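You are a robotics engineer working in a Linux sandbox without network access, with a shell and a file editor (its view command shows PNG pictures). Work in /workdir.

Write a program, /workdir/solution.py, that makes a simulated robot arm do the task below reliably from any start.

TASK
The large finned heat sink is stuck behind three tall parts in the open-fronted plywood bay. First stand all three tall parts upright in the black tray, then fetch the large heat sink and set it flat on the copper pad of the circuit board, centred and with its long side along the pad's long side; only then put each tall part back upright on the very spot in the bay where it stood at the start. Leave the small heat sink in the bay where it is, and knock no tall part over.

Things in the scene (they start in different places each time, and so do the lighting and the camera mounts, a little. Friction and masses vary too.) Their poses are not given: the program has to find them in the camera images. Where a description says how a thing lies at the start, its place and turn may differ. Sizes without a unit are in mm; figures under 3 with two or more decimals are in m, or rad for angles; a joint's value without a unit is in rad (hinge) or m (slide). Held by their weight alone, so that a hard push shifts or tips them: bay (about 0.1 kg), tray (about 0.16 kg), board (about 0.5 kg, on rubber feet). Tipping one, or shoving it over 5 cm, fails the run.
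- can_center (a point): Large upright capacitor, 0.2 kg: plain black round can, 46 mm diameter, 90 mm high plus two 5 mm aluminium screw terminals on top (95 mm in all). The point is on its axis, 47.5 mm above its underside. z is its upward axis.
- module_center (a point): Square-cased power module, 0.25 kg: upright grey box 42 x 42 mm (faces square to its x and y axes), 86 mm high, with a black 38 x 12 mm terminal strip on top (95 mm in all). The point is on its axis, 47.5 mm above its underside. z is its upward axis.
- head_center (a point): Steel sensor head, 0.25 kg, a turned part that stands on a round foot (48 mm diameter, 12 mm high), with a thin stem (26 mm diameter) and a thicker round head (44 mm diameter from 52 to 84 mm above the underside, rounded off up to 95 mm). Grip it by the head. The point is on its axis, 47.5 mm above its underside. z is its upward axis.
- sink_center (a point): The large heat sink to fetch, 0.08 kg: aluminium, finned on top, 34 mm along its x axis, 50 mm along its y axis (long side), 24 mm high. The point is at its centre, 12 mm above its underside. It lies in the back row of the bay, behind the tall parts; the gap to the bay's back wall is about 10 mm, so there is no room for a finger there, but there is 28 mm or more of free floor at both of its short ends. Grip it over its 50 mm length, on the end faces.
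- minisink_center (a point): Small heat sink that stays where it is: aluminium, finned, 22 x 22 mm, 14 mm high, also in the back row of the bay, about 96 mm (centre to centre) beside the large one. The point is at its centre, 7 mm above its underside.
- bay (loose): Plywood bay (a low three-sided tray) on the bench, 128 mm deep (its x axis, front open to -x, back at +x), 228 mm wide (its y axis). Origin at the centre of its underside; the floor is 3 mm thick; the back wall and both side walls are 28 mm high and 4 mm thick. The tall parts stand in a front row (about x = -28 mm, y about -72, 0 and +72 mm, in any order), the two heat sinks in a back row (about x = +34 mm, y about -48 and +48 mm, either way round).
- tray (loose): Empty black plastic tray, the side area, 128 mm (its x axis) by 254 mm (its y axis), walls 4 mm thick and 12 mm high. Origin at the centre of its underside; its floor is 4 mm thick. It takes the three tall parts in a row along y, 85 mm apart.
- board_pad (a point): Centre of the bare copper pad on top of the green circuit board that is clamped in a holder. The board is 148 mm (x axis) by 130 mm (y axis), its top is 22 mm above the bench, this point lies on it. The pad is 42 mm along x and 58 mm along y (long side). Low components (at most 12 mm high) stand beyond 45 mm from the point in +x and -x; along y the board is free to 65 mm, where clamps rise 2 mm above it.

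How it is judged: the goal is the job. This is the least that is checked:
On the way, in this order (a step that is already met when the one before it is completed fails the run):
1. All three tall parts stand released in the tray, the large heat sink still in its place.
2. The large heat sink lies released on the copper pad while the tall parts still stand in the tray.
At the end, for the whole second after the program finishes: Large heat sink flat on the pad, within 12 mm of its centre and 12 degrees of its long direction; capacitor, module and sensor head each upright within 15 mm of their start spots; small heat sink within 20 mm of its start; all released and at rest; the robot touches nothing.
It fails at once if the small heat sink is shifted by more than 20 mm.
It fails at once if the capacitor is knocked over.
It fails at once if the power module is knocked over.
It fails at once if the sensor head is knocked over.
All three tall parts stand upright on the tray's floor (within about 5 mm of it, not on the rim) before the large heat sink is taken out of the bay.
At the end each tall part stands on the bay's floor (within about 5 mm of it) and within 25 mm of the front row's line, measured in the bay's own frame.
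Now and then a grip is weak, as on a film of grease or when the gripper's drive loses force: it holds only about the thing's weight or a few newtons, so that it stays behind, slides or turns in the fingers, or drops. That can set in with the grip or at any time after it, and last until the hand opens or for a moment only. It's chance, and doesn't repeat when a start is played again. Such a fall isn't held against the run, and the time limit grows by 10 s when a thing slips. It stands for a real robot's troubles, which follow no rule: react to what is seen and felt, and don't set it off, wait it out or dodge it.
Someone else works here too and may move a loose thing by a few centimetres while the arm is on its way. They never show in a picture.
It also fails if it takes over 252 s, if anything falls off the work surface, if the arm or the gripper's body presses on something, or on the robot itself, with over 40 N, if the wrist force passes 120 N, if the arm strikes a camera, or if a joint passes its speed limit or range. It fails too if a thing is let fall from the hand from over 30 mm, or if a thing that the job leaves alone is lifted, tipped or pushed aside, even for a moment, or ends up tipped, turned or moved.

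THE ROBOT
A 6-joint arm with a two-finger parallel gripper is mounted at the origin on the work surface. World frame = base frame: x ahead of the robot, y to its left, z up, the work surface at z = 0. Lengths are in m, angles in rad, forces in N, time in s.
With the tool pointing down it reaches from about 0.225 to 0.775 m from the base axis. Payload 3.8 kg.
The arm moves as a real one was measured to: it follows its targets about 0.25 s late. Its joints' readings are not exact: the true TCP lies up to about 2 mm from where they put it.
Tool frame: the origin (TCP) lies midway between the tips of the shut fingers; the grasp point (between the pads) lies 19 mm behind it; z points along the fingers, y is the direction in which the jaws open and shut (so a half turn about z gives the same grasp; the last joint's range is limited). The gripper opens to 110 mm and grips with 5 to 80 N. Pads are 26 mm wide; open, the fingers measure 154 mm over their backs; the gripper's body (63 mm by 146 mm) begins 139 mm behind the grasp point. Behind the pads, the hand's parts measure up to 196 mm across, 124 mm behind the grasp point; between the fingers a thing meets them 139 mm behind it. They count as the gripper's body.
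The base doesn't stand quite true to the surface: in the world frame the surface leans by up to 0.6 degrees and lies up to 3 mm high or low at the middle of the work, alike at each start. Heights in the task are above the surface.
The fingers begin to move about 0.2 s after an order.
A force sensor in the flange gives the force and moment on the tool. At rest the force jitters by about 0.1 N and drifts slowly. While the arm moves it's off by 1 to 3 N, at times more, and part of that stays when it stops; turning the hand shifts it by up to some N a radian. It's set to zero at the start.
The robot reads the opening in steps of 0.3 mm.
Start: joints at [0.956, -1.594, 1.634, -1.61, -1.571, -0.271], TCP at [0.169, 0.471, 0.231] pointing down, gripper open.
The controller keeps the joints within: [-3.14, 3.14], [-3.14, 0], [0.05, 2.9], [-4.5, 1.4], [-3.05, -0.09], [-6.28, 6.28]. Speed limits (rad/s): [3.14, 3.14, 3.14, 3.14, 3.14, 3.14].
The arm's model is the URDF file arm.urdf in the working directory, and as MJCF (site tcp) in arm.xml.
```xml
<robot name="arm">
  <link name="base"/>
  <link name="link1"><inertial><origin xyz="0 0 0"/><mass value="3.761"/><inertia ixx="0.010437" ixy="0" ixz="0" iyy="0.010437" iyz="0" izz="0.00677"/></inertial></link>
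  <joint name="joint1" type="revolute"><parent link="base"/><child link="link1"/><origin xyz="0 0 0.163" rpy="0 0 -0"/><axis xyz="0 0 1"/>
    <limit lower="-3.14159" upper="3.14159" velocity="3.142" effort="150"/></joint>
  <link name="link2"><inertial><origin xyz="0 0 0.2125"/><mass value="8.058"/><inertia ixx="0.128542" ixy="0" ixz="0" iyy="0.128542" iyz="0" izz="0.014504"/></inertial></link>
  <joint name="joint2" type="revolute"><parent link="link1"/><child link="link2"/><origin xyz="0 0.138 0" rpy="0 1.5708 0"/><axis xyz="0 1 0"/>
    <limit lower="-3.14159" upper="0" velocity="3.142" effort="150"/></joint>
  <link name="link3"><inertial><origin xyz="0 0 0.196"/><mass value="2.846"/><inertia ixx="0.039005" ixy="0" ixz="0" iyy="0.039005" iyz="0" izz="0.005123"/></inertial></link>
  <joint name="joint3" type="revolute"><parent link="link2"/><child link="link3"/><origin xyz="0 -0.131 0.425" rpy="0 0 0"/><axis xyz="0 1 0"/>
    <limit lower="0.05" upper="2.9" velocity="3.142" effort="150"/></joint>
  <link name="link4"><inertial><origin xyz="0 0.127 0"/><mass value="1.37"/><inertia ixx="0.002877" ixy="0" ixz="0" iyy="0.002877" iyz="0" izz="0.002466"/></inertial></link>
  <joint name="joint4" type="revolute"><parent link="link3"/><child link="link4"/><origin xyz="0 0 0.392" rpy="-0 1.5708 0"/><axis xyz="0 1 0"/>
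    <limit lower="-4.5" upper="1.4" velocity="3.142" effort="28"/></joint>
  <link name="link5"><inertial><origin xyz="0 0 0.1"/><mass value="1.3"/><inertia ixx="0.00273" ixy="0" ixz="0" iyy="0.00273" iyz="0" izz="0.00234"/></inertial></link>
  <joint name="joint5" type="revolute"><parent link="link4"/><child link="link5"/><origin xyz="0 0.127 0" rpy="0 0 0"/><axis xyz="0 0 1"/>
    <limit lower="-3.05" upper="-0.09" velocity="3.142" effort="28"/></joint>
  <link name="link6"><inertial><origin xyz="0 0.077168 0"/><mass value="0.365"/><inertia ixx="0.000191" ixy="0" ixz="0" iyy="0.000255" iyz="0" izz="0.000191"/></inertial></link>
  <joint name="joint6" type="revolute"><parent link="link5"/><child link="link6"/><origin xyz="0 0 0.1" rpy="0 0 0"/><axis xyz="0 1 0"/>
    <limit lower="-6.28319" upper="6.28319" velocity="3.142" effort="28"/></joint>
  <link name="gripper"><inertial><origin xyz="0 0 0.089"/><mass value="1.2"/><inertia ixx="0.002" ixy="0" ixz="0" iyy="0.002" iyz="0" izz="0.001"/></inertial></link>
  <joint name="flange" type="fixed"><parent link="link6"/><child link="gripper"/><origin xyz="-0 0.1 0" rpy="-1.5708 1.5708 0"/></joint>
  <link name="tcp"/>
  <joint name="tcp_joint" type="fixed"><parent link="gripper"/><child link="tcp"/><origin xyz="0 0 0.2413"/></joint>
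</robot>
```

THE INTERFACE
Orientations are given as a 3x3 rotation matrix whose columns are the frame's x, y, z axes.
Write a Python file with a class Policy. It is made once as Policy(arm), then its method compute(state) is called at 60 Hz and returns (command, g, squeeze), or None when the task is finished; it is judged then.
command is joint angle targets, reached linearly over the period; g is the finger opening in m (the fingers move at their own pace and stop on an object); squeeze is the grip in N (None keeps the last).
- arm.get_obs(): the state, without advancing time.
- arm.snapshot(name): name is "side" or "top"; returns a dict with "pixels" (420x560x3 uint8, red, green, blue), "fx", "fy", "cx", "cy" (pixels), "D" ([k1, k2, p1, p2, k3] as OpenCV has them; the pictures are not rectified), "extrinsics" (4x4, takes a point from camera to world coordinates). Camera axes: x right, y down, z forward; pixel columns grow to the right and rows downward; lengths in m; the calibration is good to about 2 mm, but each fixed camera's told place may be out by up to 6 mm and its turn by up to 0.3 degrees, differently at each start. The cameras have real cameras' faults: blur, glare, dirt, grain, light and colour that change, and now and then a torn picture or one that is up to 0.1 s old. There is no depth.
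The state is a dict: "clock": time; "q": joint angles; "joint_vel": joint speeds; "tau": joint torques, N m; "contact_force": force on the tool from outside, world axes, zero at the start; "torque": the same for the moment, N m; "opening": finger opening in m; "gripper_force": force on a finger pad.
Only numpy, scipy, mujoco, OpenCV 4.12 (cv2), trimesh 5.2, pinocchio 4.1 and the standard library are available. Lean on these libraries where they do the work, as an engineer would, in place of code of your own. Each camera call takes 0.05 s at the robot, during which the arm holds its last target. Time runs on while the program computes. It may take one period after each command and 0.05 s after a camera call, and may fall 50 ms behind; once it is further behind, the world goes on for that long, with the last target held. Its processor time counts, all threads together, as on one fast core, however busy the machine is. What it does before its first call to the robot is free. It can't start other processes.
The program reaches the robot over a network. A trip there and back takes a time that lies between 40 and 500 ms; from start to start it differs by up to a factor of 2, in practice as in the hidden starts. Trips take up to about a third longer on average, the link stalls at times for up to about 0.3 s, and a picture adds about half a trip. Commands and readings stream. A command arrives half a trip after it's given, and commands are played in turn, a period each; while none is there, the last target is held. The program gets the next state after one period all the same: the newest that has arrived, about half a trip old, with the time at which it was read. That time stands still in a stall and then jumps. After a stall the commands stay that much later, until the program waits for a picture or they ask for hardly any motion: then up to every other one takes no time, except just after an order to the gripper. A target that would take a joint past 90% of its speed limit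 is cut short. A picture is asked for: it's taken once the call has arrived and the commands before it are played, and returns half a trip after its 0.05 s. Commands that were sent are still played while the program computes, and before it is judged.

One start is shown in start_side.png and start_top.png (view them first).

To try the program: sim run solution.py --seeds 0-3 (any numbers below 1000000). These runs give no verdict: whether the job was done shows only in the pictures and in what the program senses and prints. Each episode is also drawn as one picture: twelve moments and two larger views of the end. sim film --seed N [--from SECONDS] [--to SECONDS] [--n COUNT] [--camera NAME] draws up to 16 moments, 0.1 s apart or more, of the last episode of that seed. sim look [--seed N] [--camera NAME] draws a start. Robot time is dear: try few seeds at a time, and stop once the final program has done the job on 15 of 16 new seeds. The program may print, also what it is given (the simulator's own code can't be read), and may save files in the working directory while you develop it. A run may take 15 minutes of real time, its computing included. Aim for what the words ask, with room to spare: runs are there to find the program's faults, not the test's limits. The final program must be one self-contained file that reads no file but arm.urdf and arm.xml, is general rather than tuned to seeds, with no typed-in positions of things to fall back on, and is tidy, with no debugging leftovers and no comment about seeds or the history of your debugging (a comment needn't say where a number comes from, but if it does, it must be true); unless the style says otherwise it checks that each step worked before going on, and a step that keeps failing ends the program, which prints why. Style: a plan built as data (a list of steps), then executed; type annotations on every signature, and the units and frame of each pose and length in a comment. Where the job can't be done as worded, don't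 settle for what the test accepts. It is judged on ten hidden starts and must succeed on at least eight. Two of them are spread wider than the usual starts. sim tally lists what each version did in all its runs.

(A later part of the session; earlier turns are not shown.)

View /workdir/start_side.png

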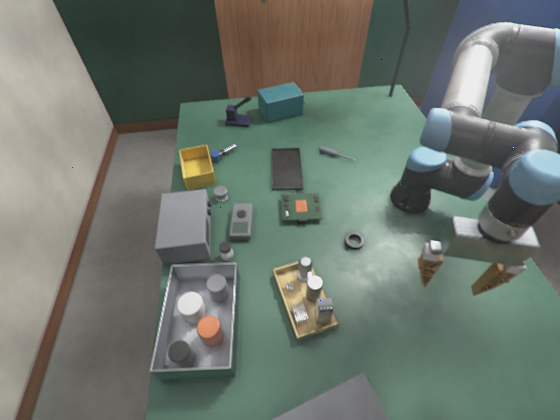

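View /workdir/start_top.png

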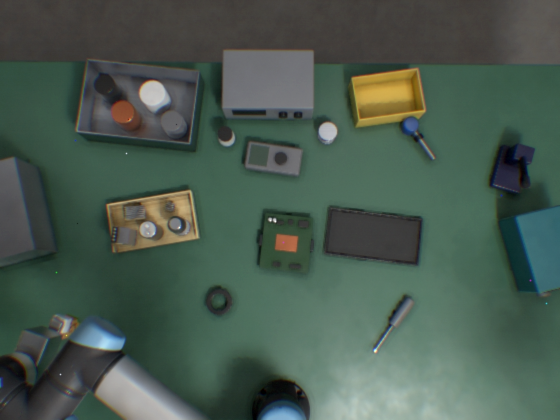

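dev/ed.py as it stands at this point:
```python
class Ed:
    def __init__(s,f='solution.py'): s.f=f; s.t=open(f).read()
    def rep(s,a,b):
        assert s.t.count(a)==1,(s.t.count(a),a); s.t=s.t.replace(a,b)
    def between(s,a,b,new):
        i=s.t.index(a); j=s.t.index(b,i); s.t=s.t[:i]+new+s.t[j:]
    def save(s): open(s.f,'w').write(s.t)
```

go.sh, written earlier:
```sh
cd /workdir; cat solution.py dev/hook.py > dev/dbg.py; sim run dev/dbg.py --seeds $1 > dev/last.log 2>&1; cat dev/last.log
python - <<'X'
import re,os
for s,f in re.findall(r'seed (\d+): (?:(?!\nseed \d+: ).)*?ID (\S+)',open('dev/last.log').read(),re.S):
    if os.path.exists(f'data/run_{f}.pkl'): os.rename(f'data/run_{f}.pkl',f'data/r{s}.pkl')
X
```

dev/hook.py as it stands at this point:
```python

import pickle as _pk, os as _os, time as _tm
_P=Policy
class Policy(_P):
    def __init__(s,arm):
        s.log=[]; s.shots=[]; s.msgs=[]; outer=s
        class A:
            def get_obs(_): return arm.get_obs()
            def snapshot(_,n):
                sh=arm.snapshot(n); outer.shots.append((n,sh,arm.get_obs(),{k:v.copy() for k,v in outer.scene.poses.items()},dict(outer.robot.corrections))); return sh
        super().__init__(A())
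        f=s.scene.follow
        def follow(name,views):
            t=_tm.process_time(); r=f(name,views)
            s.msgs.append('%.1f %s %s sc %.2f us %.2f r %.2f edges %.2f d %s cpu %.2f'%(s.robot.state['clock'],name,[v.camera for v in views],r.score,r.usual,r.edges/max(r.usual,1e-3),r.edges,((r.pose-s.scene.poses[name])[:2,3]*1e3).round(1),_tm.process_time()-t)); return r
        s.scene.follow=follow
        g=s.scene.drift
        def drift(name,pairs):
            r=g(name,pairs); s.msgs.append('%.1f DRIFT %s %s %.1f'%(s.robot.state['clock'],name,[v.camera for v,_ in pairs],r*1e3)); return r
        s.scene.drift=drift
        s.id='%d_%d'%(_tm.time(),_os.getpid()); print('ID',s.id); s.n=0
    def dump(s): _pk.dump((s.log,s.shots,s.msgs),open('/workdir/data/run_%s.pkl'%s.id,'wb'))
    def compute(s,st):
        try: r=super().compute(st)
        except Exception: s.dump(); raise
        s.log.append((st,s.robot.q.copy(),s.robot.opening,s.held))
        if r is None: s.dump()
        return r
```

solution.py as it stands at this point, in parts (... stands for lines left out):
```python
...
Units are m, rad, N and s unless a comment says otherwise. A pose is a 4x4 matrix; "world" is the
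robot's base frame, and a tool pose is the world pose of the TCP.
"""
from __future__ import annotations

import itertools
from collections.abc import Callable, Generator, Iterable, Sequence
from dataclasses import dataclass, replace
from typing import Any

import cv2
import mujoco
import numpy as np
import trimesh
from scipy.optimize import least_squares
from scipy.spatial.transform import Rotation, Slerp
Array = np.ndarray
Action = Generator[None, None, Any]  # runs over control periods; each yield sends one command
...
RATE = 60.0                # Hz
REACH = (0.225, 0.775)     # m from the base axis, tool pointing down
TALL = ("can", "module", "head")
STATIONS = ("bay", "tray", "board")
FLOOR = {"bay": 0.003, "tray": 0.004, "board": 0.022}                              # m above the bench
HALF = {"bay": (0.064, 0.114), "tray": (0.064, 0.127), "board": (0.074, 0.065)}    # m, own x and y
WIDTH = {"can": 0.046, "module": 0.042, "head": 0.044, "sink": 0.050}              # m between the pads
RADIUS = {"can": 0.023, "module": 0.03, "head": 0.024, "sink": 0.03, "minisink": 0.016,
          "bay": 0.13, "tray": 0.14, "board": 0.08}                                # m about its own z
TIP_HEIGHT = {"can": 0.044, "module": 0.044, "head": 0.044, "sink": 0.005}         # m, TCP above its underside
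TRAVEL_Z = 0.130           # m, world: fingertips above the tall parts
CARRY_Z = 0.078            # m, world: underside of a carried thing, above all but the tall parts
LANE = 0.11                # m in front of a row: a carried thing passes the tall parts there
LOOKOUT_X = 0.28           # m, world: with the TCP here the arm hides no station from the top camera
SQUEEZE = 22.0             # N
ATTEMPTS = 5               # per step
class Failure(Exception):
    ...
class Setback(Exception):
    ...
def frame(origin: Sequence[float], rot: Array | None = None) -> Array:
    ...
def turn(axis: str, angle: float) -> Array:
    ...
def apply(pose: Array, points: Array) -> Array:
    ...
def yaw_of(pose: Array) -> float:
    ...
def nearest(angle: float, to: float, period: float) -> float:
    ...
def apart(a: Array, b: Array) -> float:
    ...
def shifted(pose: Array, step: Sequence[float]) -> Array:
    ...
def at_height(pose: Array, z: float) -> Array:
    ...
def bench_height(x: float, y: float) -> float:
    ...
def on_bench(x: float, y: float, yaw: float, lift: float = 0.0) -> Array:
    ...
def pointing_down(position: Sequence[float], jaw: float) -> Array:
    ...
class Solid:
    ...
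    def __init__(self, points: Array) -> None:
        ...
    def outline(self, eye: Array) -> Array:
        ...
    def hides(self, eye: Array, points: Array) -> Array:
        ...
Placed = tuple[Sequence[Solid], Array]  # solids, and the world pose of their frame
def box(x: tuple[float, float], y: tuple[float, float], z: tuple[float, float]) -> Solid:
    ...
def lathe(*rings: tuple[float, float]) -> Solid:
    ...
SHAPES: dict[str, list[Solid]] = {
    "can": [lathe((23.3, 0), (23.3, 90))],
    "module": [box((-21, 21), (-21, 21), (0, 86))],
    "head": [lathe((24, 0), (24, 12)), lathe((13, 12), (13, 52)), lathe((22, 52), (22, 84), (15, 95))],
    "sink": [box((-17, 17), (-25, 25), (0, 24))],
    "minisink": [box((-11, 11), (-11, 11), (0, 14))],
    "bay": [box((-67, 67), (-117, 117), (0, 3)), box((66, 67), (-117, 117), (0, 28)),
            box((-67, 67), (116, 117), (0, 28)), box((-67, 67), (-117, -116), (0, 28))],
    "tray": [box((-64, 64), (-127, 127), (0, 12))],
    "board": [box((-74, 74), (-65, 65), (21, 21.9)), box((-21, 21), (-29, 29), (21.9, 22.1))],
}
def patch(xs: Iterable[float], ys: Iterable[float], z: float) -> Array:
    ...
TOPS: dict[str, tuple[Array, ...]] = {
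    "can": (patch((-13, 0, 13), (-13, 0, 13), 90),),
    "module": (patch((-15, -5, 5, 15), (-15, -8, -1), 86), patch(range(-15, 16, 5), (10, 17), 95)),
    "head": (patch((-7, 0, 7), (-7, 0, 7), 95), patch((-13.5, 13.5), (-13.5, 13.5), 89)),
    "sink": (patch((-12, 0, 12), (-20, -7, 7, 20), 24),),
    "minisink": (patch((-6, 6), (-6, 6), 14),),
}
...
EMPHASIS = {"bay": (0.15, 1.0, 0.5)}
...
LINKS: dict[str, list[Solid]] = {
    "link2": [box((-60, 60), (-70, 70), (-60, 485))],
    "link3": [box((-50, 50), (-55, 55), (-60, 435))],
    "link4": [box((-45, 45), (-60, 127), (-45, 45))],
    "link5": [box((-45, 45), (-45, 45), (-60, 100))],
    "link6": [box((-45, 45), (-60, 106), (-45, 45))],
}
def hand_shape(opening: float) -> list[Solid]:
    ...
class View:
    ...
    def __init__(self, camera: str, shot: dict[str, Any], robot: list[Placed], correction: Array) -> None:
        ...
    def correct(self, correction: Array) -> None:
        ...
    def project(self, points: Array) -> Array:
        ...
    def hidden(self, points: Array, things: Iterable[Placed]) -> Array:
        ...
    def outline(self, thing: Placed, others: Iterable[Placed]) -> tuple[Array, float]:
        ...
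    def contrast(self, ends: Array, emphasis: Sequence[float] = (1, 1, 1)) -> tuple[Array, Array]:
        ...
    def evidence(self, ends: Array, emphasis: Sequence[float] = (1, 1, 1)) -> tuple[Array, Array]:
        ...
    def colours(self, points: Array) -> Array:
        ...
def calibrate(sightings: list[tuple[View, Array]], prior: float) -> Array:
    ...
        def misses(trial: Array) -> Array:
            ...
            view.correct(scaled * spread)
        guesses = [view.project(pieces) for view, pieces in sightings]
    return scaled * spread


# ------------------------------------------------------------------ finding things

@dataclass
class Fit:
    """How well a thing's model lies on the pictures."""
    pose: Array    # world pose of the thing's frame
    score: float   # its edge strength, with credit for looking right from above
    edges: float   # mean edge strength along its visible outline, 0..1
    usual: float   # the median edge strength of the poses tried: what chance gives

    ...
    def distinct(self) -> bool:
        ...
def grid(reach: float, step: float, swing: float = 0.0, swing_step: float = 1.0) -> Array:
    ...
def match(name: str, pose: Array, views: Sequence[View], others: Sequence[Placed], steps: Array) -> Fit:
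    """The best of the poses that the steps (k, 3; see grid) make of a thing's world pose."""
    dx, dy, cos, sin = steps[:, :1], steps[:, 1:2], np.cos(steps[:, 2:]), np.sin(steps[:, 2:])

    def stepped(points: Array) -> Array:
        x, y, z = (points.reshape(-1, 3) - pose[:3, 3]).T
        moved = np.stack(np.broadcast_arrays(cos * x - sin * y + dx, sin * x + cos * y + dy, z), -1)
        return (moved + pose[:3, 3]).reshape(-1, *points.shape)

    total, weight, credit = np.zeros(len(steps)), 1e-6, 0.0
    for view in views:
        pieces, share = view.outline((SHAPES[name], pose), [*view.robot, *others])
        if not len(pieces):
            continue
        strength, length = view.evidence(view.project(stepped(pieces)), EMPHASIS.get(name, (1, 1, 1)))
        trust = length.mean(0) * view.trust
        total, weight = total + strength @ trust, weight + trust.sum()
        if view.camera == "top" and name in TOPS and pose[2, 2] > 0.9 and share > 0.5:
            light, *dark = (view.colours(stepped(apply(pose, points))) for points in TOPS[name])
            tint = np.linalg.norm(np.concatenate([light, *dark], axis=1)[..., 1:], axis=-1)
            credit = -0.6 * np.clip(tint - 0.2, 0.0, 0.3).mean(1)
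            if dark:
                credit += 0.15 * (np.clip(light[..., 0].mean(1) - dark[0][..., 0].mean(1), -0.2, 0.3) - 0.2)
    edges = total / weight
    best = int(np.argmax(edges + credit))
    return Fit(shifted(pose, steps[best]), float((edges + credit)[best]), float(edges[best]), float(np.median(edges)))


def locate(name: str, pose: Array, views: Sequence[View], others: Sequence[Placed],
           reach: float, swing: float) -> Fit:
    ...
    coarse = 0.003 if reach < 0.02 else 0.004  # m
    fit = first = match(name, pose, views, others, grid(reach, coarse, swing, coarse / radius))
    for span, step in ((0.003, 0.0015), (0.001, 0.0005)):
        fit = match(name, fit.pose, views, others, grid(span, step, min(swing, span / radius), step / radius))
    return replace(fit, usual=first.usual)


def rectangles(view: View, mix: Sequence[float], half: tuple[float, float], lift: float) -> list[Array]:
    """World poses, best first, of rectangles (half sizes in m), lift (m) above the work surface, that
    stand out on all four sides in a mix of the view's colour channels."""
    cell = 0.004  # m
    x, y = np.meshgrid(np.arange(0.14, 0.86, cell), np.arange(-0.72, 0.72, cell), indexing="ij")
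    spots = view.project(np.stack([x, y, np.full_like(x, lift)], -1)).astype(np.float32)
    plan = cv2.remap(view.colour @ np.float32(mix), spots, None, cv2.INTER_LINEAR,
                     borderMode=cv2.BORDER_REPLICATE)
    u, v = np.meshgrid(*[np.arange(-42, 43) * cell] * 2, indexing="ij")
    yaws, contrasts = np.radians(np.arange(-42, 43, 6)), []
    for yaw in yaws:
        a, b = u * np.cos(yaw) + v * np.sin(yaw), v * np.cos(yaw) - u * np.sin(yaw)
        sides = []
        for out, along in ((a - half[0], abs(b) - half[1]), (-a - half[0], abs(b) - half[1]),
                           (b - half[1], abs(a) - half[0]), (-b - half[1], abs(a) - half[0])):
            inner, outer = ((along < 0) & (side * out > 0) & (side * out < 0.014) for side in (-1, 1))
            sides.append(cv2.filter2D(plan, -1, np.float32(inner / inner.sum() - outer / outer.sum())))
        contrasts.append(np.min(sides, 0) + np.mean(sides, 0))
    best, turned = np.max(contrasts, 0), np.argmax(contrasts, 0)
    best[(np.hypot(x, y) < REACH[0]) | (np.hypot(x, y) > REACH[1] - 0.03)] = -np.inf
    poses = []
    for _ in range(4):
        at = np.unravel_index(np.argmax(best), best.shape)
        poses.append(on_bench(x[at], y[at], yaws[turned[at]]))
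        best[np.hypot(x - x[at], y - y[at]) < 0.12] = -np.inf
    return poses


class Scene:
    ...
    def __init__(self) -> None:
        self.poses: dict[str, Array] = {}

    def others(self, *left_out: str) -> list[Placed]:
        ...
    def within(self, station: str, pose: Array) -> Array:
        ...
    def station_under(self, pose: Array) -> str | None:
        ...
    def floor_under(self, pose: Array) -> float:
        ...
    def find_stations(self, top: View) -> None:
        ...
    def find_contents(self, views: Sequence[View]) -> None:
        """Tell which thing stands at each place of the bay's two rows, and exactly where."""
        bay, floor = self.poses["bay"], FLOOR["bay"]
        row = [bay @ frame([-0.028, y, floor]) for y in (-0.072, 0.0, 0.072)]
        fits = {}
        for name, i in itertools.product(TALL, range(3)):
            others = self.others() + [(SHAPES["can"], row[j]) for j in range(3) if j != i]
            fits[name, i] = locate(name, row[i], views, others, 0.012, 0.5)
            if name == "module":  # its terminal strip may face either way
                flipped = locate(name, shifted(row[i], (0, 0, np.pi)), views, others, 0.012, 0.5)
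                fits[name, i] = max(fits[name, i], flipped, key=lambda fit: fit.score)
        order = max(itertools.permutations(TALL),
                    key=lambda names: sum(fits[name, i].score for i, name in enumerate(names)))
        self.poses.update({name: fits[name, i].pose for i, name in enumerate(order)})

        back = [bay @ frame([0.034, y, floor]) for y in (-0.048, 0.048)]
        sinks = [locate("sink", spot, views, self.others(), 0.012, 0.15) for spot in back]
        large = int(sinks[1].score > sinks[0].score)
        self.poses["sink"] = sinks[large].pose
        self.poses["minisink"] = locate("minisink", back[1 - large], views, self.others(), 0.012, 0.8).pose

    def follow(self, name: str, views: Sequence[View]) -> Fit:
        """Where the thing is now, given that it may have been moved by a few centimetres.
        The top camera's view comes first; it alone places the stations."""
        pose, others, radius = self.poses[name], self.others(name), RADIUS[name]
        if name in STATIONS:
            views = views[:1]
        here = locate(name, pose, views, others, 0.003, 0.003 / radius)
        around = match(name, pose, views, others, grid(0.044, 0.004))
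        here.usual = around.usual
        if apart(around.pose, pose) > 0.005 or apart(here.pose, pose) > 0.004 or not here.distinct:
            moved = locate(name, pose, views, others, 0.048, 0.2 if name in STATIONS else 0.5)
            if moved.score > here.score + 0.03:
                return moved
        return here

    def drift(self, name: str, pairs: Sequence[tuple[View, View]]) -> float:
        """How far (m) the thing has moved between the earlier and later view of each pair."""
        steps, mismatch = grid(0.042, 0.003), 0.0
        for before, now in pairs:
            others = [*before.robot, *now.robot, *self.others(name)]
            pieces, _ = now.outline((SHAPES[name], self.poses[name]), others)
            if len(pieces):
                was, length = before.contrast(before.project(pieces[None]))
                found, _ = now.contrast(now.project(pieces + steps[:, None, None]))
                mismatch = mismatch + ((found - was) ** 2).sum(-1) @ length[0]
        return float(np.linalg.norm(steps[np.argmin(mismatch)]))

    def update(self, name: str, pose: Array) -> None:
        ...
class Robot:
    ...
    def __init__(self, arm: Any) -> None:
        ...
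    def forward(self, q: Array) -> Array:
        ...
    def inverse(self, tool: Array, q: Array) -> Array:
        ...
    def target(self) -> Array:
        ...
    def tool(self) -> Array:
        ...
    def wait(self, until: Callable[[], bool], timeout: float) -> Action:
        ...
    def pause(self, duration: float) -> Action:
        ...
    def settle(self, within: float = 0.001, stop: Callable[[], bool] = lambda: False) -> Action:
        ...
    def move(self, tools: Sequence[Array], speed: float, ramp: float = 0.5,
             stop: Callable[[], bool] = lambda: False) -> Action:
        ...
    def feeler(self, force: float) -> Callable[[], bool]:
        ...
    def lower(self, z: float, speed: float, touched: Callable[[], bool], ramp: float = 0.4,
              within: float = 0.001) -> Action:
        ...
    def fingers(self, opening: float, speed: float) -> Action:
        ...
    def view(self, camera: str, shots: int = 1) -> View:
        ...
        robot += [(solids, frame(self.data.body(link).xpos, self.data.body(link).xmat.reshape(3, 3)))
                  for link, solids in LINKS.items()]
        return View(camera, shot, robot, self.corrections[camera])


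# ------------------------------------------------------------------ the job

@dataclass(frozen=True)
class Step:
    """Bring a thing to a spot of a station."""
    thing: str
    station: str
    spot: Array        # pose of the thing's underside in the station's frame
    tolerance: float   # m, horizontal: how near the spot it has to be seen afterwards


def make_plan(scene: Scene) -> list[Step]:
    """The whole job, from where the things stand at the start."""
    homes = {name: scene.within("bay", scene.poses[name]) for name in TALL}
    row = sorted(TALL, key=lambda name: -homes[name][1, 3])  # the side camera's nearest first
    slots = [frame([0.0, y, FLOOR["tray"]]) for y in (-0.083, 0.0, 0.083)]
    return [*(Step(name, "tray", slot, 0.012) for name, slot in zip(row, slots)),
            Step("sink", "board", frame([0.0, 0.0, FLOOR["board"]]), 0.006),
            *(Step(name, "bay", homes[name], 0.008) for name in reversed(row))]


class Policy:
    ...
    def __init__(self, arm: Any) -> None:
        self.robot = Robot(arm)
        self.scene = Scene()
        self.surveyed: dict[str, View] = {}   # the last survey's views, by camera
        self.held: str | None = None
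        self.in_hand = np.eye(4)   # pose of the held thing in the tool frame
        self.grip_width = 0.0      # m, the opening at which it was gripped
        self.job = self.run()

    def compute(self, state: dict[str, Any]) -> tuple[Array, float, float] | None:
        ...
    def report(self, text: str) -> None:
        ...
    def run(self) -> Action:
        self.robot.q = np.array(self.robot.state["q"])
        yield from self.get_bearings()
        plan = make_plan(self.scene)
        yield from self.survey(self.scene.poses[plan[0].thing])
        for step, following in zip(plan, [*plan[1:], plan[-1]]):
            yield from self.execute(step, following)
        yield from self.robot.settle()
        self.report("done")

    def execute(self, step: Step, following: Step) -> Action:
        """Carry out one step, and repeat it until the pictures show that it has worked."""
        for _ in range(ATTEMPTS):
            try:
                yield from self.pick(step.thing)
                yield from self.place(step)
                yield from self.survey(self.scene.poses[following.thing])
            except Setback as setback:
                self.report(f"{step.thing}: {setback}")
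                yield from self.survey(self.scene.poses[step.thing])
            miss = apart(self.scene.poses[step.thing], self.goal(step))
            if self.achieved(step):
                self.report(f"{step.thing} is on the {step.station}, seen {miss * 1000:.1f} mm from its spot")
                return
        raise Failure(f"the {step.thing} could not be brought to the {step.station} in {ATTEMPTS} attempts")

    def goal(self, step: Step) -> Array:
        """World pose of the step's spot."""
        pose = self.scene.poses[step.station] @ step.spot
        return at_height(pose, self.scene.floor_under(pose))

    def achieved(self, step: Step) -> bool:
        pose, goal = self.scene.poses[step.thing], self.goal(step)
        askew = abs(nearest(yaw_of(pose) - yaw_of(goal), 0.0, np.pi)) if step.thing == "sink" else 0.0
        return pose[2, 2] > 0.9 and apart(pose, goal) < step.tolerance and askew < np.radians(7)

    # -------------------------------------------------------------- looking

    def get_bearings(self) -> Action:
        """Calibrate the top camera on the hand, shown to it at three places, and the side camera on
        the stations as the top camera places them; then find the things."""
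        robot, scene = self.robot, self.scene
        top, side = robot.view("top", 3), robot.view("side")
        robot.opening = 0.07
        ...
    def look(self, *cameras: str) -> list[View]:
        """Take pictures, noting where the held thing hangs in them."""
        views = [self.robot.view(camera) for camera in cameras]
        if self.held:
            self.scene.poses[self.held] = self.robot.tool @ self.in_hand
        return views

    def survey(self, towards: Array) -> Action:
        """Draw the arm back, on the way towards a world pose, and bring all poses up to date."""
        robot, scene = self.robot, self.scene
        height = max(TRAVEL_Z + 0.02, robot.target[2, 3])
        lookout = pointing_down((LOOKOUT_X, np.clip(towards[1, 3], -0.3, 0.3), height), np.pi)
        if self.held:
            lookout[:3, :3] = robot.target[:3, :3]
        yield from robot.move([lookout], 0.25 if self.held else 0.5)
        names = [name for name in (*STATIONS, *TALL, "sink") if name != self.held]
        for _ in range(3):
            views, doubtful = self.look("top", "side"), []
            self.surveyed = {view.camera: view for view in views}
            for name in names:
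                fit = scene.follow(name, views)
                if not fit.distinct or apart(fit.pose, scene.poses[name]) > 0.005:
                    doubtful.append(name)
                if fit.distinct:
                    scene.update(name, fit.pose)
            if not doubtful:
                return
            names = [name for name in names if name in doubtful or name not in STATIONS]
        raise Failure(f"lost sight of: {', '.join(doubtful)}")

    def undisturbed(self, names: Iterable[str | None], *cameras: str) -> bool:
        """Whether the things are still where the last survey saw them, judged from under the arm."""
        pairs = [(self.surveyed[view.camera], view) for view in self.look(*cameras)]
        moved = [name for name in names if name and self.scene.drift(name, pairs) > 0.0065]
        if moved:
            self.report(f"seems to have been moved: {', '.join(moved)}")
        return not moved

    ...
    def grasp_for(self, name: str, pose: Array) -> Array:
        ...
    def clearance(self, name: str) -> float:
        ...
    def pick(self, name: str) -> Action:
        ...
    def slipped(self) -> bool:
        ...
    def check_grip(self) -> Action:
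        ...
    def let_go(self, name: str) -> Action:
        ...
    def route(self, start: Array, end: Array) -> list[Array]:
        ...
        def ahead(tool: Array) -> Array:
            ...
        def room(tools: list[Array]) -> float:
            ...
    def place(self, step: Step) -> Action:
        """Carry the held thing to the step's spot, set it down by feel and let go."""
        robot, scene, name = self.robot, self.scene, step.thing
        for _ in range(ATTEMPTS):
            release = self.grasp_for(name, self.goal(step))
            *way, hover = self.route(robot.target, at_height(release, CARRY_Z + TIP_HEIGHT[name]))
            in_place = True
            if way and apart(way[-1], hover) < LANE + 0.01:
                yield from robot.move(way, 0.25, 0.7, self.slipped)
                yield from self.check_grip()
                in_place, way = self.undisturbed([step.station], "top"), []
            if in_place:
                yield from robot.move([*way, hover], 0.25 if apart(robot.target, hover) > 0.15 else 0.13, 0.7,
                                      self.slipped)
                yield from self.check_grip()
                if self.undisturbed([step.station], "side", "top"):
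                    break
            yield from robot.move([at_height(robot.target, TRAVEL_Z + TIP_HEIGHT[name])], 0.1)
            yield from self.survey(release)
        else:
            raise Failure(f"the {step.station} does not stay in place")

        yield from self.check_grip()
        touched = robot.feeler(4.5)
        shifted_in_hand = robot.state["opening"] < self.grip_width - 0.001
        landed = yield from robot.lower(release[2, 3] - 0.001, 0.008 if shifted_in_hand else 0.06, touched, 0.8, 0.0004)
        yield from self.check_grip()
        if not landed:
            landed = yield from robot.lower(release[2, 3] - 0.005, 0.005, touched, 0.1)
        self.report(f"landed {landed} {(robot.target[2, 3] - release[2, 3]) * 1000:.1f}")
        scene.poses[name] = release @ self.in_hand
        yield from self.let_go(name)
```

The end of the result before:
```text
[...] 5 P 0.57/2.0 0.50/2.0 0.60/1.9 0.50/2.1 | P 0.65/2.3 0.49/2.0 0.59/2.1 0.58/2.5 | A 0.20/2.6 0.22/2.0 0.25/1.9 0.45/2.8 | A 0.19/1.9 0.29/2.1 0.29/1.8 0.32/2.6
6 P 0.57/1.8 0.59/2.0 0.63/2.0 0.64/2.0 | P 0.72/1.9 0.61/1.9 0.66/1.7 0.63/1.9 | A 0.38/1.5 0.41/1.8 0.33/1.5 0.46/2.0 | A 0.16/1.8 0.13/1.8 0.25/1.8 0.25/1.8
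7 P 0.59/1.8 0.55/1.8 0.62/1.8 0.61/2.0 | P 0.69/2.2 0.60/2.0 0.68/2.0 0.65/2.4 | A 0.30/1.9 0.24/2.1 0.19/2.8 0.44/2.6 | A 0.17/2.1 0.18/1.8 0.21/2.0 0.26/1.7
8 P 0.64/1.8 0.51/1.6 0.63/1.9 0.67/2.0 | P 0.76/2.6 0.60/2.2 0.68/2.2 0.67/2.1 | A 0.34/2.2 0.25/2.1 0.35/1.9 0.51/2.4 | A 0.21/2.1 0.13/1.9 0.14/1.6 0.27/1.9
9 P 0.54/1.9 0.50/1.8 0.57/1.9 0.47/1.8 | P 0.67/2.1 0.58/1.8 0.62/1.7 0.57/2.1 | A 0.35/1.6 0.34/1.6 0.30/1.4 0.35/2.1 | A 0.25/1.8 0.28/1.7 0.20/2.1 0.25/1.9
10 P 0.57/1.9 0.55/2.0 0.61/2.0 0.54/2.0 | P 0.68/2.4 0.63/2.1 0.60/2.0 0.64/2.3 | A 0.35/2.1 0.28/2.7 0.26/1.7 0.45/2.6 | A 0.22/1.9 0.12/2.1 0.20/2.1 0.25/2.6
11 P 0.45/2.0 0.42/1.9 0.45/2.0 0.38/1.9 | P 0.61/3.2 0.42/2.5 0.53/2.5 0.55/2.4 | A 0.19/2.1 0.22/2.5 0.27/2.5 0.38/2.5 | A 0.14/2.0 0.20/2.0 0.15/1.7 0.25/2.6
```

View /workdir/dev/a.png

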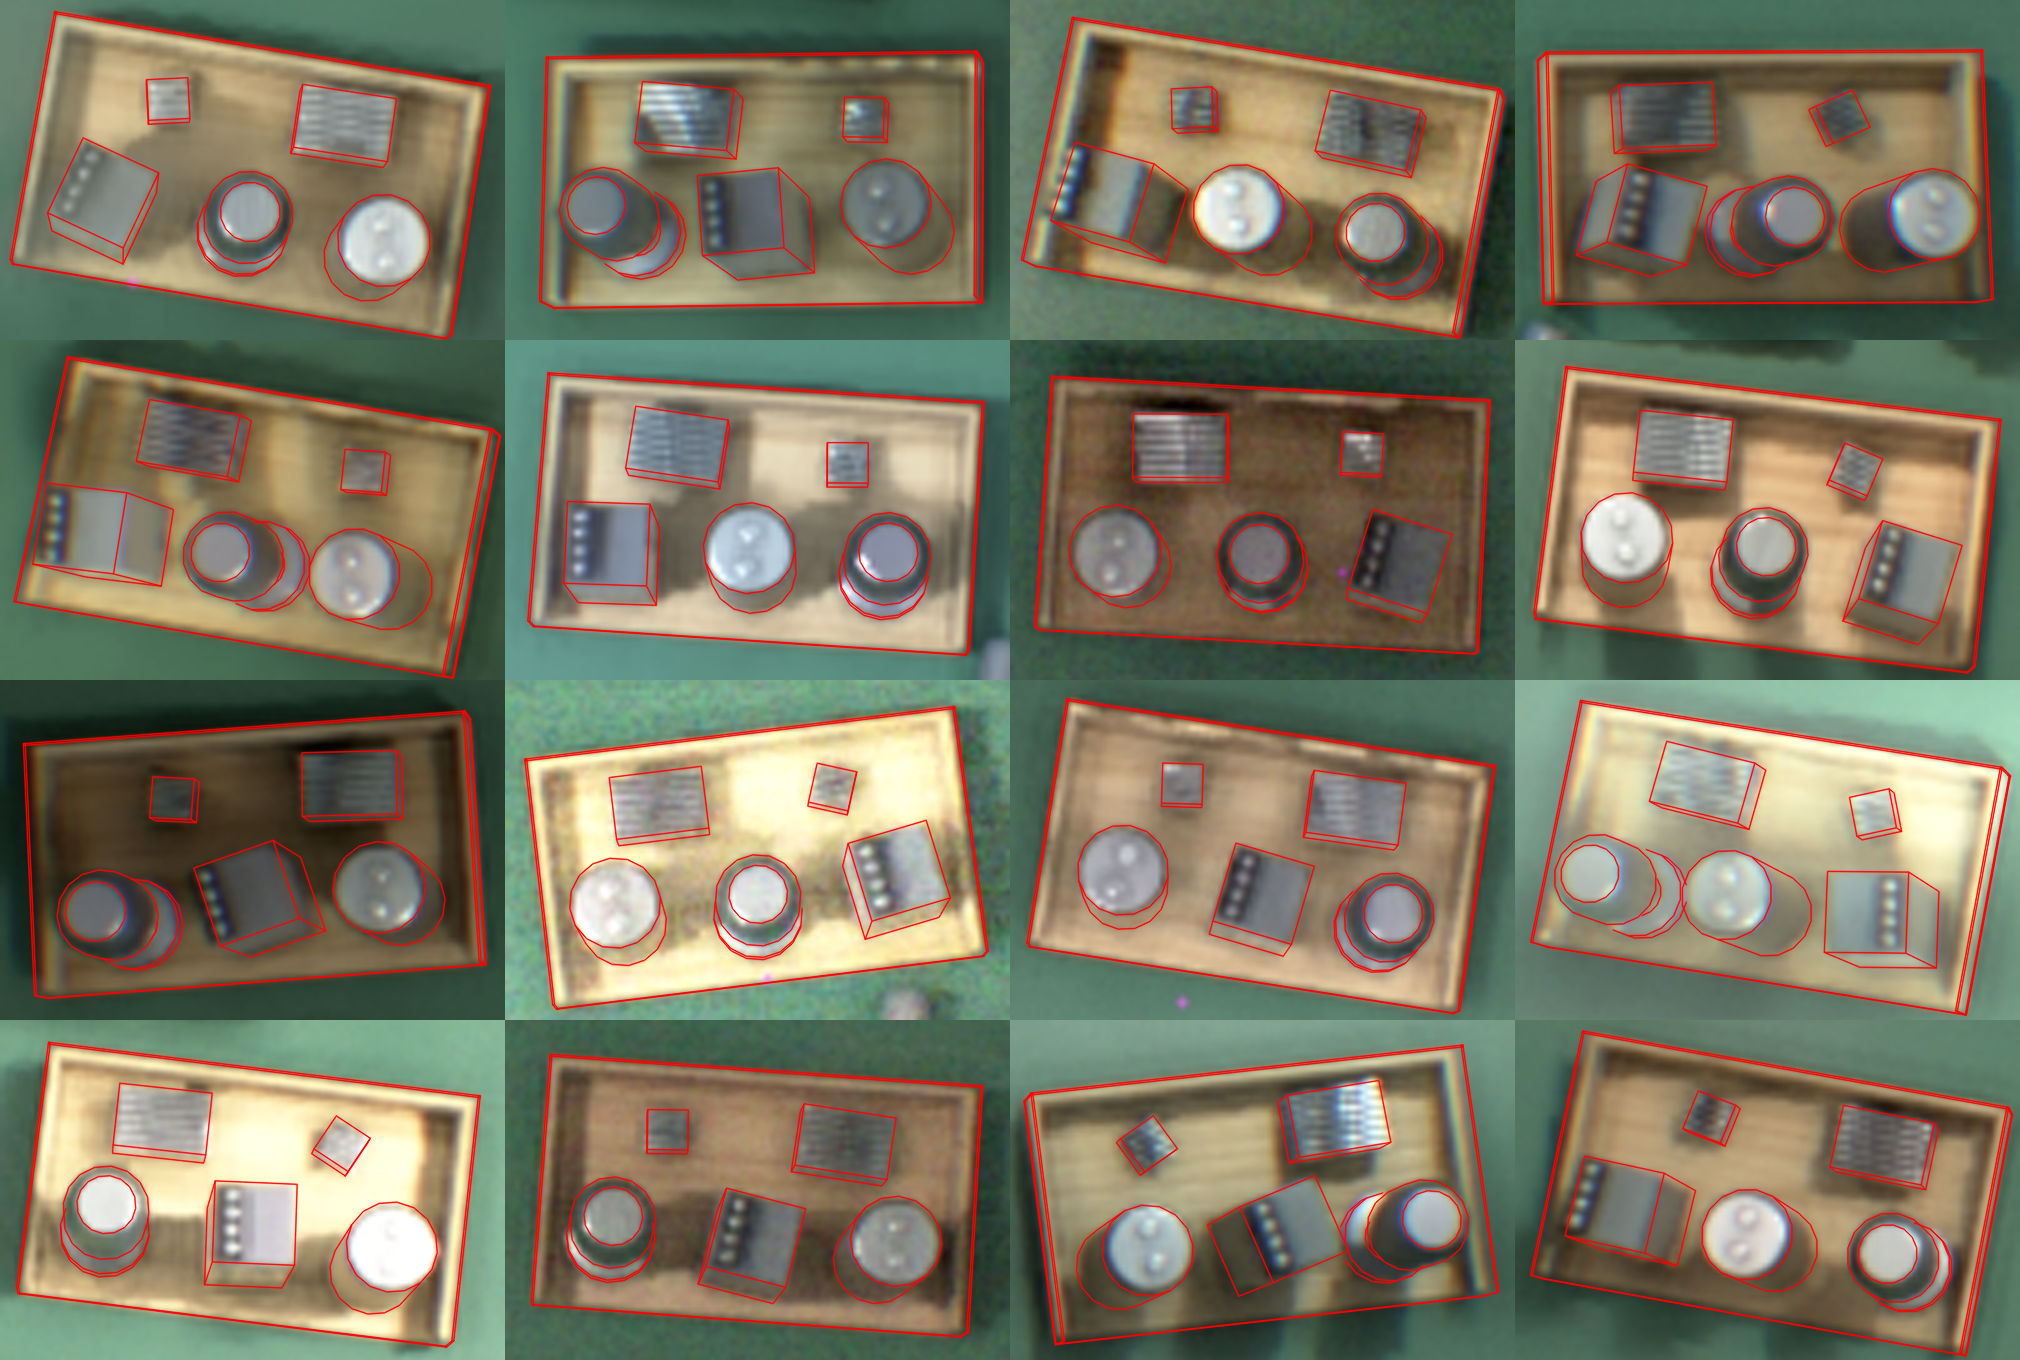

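```bash
cd /workdir; python - <<'E'
import sys; sys.path.insert(0,'dev')
from ed import Ed
e=Ed(); rep,between=e.rep,e.between
between('@dataclass\nclass Fit','def grid','''@dataclass(frozen=True)
class Fit:
    """How well a thing's model lies on the pictures."""
    pose: Array    # world pose of the thing's frame
    score: float   # mean edge strength along its visible outline (0..1), less if its top looks wrong


def best(fits: Iterable[Fit]) -> Fit:
    return max(fits, key=lambda fit: fit.score)


''')
between('    edges = total / weight','def rectangles','''    scores = total / weight + credit
    return Fit(shifted(pose, steps[np.argmax(scores)]), float(scores.max()))


def locate(name: str, pose: Array, views: Sequence[View], others: Sequence[Placed],
           reach: float, swing: float, taken: Sequence[Array] = ()) -> Fit:
    """Fit a thing within reach (m) and swing (rad) of a world pose, coarse to fine, but not onto
    the world poses that are taken by other things."""
    radius = RADIUS[name]
    if name in ("can", "head") and pose[2, 2] > 0.9:
        swing = 0.0
    coarse = 0.003 if reach < 0.02 else 0.004  # m
    steps = grid(reach, coarse, swing, coarse / radius)
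    for other in taken:
        steps = steps[np.linalg.norm(pose[:2, 3] + steps[:, :2] - other[:2, 3], axis=1) > 0.03]
    fit = match(name, pose, views, others, steps)
    for span, step in ((0.003, 0.0015), (0.001, 0.0005)):
        fit = match(name, fit.pose, views, others, grid(span, step, min(swing, span / radius), step / radius))
    return fit


''')
rep('np.clip(tint - 0.2, 0.0, 0.3)','np.clip(tint - 0.2, 0.0, 0.5)')
rep('dataclass, replace','dataclass')
rep('''    best, turned = np.max(contrasts, 0), np.argmax(contrasts, 0)
    best[(np''','''    contrast, turned = np.max(contrasts, 0), np.argmax(contrasts, 0)
    contrast[(np''')
rep('np.argmax(best), best.shape','np.argmax(contrast), contrast.shape'); rep('        best[np.hypot(x - x[at]','        contrast[np.hypot(x - x[at]')
rep('max(fits[name, i], flipped, key=lambda fit: fit.score)','best([fits[name, i], flipped])')
rep('''        self.poses: dict[str, Array] = {}
''','''        self.poses: dict[str, Array] = {}
        self.first_scores: dict[str, float] = {}
''')
rep('''views, self.others(), 0.012, 0.8).pose
''','''views, self.others(), 0.012, 0.8).pose
        self.first_scores = {name: self.near(name, views).score for name in self.poses}
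''')
between('    def follow(','    def drift(','''    def convincing(self, name: str, fit: Fit) -> bool:
        """Whether a fit is good enough to be the thing, judged by how it looked at the start."""
        return fit.score > 0.72 * min(self.first_scores[name], 0.55)

    def near(self, name: str, views: Sequence[View]) -> Fit:
        """The best fit close to the thing's known pose. The top camera's view comes first among the
        views; it alone places the stations."""
        views = views[:1] if name in STATIONS else views
        return locate(name, self.poses[name], views, self.others(name), 0.003, 0.003 / RADIUS[name])

    def follow(self, name: str, views: Sequence[View]) -> Fit:
        """Where the thing is now, given that it may have been moved by a few centimetres."""
        views = views[:1] if name in STATIONS else views
        pose, others, here = self.poses[name], self.others(name), self.near(name, views)
        around = match(name, pose, views, others, grid(0.052, 0.004))
        if apart(around.pose, pose) > 0.005 or apart(here.pose, pose) > 0.004 or not self.convincing(name, here):
            moved = locate(name, pose, views, others, 0.056, 0.25 if name in STATIONS else 0.5, self.taken(name))
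            if moved.score > here.score + 0.03:
                return moved
        return here

    def taken(self, name: str) -> list[Array]:
        """World poses of the other things, which this one cannot share."""
        return [pose for other, pose in self.poses.items() if other != name and not {name, other} & {*STATIONS}]

    def search(self, name: str, views: Sequence[View]) -> Fit:
        """Find a thing that fell near its recorded pose, whichever way it now faces."""
        others, quarters = self.others(name), {"module": 4, "sink": 2}.get(name, 1)
        fit = best(locate(name, shifted(self.poses[name], (0, 0, k * np.pi / 2)), views, others, 0.072, 0.8,
                          self.taken(name)) for k in range(quarters))
        return locate(name, at_height(fit.pose, self.floor_under(fit.pose)), views, others, 0.009, 0.15)

''')
between('    def execute(','    def goal(','''    def execute(self, step: Step, following: Step) -> Action:
        """Carry out one step, and repeat it until the pictures show that it has worked."""
        for _ in range(ATTEMPTS):
            try:
                yield from self.pick(step.thing)
                yield from self.place(step)
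                yield from self.withdraw(self.scene.poses[following.thing])
                if step.thing not in self.survey():
                    raise Setback("it is not seen where it was set down")
            except Setback as setback:
                self.report(f"{step.thing}: {setback}")
                yield from self.recover(step.thing)
            if self.achieved(step):
                miss = apart(self.sighted[step.thing], self.goal(step))
                self.report(f"{step.thing} is on the {step.station}, seen {miss * 1000:.1f} mm from its spot")
                return
        raise Failure(f"the {step.thing} could not be brought to the {step.station} in {ATTEMPTS} attempts")

    def recover(self, name: str) -> Action:
        """Take the arm out of all the cameras' way and find the thing again."""
        yield from self.robot.move([at_height(self.robot.target, TRAVEL_Z + 0.03), self.park], 0.45)
        self.survey(name)
        fit = self.scene.search(name, list(self.surveyed.values()))
        self.report(f"search {fit.score:.2f} {self.scene.first_scores[name]:.2f} {(fit.pose-self.scene.poses[name])[:3,3].round(3)}")
        if not self.scene.convincing(name, fit):
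            raise Failure(f"the {name} is not standing anywhere near where it was last felt")
        self.scene.poses[name] = self.sighted[name] = fit.pose

''')
rep("pose, goal = self.scene.poses[step.thing], self.goal(step)","pose, goal = self.sighted[step.thing], self.goal(step)")
rep('''        yield from self.survey(self.scene.poses[plan[0].thing])
''','''        yield from self.withdraw(self.scene.poses[plan[0].thing])
        self.survey()
''')
rep('''        self.robot.q = np.array(self.robot.state["q"])
''','''        self.robot.q = np.array(self.robot.state["q"])
        self.park = self.robot.target
''')
between('    def survey(','    def undisturbed','''    def withdraw(self, towards: Array) -> Action:
        """Draw the arm back from the stations, on the way towards a world pose."""
        robot = self.robot
        height = max(TRAVEL_Z + 0.02, robot.target[2, 3])
        lookout = pointing_down((LOOKOUT_X, np.clip(towards[1, 3], -0.3, 0.3), height), np.pi)
        if self.held:
            lookout[:3, :3] = robot.target[:3, :3]
        yield from robot.move([lookout], CARRY_SPEED if self.held else 0.5)

    def survey(self, missing: str | None = None) -> set[str]:
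        """Bring the poses of all things but the missing one up to date; returns those that were seen.
        Anything unexpected is looked at again, since a picture may be faulty."""
        scene, seen = self.scene, set()
        names = [name for name in (*STATIONS, *TALL, "sink") if name not in (self.held, missing)]
        for _ in range(3):
            views, settled = self.look("top", "side"), True
            self.surveyed = {view.camera: view for view in views}
            for name in names:
                fit = scene.follow(name, views)
                if not scene.convincing(name, fit):
                    settled = False
                    continue
                seen.add(name)
                self.sighted[name] = fit.pose
                moved = apart(fit.pose, scene.poses[name]) > 0.006
                if moved or name in STATIONS:  # otherwise, where the hand put a thing is known better
                    scene.update(name, fit.pose)
                settled = settled and not moved
            if settled:
                break
        return seen

''')
rep('''            yield from self.survey(release)
''','''            yield from self.withdraw(release)
            self.survey()
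''')
rep('''        self.held: str | None = None
''','''        self.sighted: dict[str, Array] = {}   # each thing's world pose as last seen
        self.park = np.eye(4)                 # tool pose at the start, out of the cameras' way
        self.held: str | None = None
''')
rep('way, 0.25, 0.7','way, CARRY_SPEED, 0.7'); rep('hover], 0.25 if','hover], CARRY_SPEED if')
rep('SQUEEZE = ','CARRY_SPEED = 0.22         # m/s: a tall part that drops at this speed has too little energy to topple\nSQUEEZE = ')
rep('FLOOR["board"]]), 0.006)','FLOOR["board"]]), 0.008)'); rep('homes[name], 0.008','homes[name], 0.009')
rep('> 0.0065]','> 0.008]')
rep('''        self.report(f"landed {landed} {(robot.target[2, 3] - release[2, 3]) * 1000:.1f}")
''','')
e.save()
e=Ed('dev/hook.py')
e.between("'%.1f %s %s sc","; return r","'%.1f %s sc %.2f r %.2f d %s cpu %.2f'%(s.robot.state['clock'],name,r.score,r.score/s.scene.first_scores[name],((r.pose-s.scene.poses[name])[:2,3]*1e3).round(1),_tm.process_time()-t))")
e.save()
E
sed -i 's/r<1.45/r<.85/' dev/st.py
cat > dev/drop.py <<'E'

_Q=Policy
class Policy(_Q):
    rng=np.random.default_rng(); cnt=0; was=None; when=1e9; grips=0
    def compute(s,st):
        r=super().compute(st)
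        if s.held and not s.was:
            s.grips+=1; s.cnt=0; s.when=int(s.rng.uniform(.9,5.5)*60) if s.grips%2 else 1e9
        s.was=s.held; s.cnt+=1
        if r and s.when<=s.cnt<s.when+24:
            if s.cnt==s.when: print('FORCED DROP',round(st['clock'],1),s.held,s.robot.tool[:3,3].round(3))
            r=(r[0],WIDTH[s.held or 'can']+.001,r[2])
        return r
E
sed -i 's#cat solution.py dev/hook.py#cat solution.py dev/hook.py $2#' dev/go.sh; time bash dev/go.sh 12-15 dev/drop.py
```

```text
seed 12: ran (25.72 s, 1.67 s of it while the program computed)
  peaks (forces smoothed over 0.04 s; joint_speed as a share of its limit): {'wrist_N': 3.55, 'joint_speed': 0.56}
  printed:
    ID 1799222786_18336
    FORCED DROP 19.3 head [0.55  0.013 0.111]
    [ 21.6 s] head: it slipped out of the fingers
    [ 24.1 s] search 0.40 0.58 [-0.04   0.004 -0.003]
    [ 24.1 s] stopped: the head is not standing anywhere near where it was last felt
seed 13: ran (34.48 s, 1.88 s of it while the program computed)
  peaks (forces smoothed over 0.04 s; joint_speed as a share of its limit): {'wrist_N': 2.62, 'joint_speed': 0.55}; upsets: ['tray was moved 32 mm at 8.3 s']
  printed:
    ID 1799222786_18341
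    FORCED DROP 26.5 head [ 0.334 -0.478  0.122]
    [ 29.1 s] head: it slipped out of the fingers
    [ 32.8 s] search 0.34 0.63 [ 0.032 -0.001  0.004]
    [ 32.8 s] stopped: the head is not standing anywhere near where it was last felt
seed 14: ran (237.65 s, 5.49 s of it while the program computed)
  peaks (forces smoothed over 0.04 s; joint_speed as a share of its limit): {'wrist_N': 43.99, 'joint_speed': 0.56}
  printed:
    ID 1799222786_18339
    FORCED DROP 23.0 can [ 0.504 -0.063  0.112]
    [ 27.7 s] can is on the tray, seen 1.4 mm from its spot
    [ 45.6 s] module is on the tray, seen 1.4 mm from its spot
    FORCED DROP 51.4 head [ 0.496 -0.357  0.097]
    [ 53.6 s] head: it slipped out of the fingers
    [ 57.1 s] search 0.61 0.61 [0.004 0.001 0.   ]
    [ 77.8 s] head is on the tray, seen 2.1 mm from its spot
    FORCED DROP 87.7 sink [ 0.388 -0.268  0.083]
    [ 90.2 s] sink: it slipped out of the fingers
    [ 92.7 s] search 0.55 0.62 [ 0.004 -0.032 -0.   ]
    [112.1 s] sink is on the board, seen 3.8 mm from its spot
    FORCED DROP 118.3 head [0.496 0.103 0.118]
    [120.4 s] head: it slipped out of the fingers
    [123.1 s] search 0.62 0.61 [0.083 0.006 0.   ]
    [142.6 s] head is on the bay, seen 2.7 mm from its spot
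    FORCED DROP 148.5 module [0.5   0.02  0.095]
    [150.8 s] module: it slipped out of the fingers
    [153.3 s] search 0.54 0.49 [-0.002 -0.048 -0.   ]
    [171.6 s] module is on the bay, seen 1.8 mm from its spot
    FORCED DROP 181.2 can [ 0.429 -0.22   0.122]
    [186.6 s] can: it slipped out of the fingers
    [189.7 s] search 0.47 0.55 [0.045 0.012 0.   ]
    [196.1 s] can: the fingers met something on the way down
    [199.2 s] search 0.47 0.55 [0.007 0.022 0.   ]
    [208.2 s] can: the fingers shut to 34 mm
    [211.2 s] search 0.46 0.55 [ 0.002 -0.009  0.   ]
    [220.3 s] can: the fingers shut to 34 mm
    [223.3 s] search 0.47 0.55 [ 0.  0. -0.]
    [232.5 s] can: the fingers shut to 34 mm
    [235.7 s] search 0.48 0.55 [-0.  0. -0.]
    [235.7 s] stopped: the can could not be brought to the bay in 5 attempts
seed 15: ran (30.42 s, 2.92 s of it while the program computed)
  peaks (forces smoothed over 0.04 s; joint_speed as a share of its limit): {'wrist_N': 3.02, 'joint_speed': 0.55}
  printed:
    ID 1799222786_18340
    FORCED DROP 22.1 module [0.435 0.325 0.122]
    [ 24.7 s] module: it slipped out of the fingers
    [ 27.4 s] search 0.29 0.54 [-0.064  0.009 -0.   ]
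    [ 27.4 s] stopped: the module is not standing anywhere near where it was last felt
seed 12 drawn, picture: /workdir/pics/film_42_12.png
seed 13 drawn, picture: /workdir/pics/film_42_13.png
seed 14 drawn, picture: /workdir/pics/film_42_14.png
seed 15 drawn, picture: /workdir/pics/film_42_15.png
4 run

real	4m56.408s
user	0m0.069s
sys	0m0.013s
```

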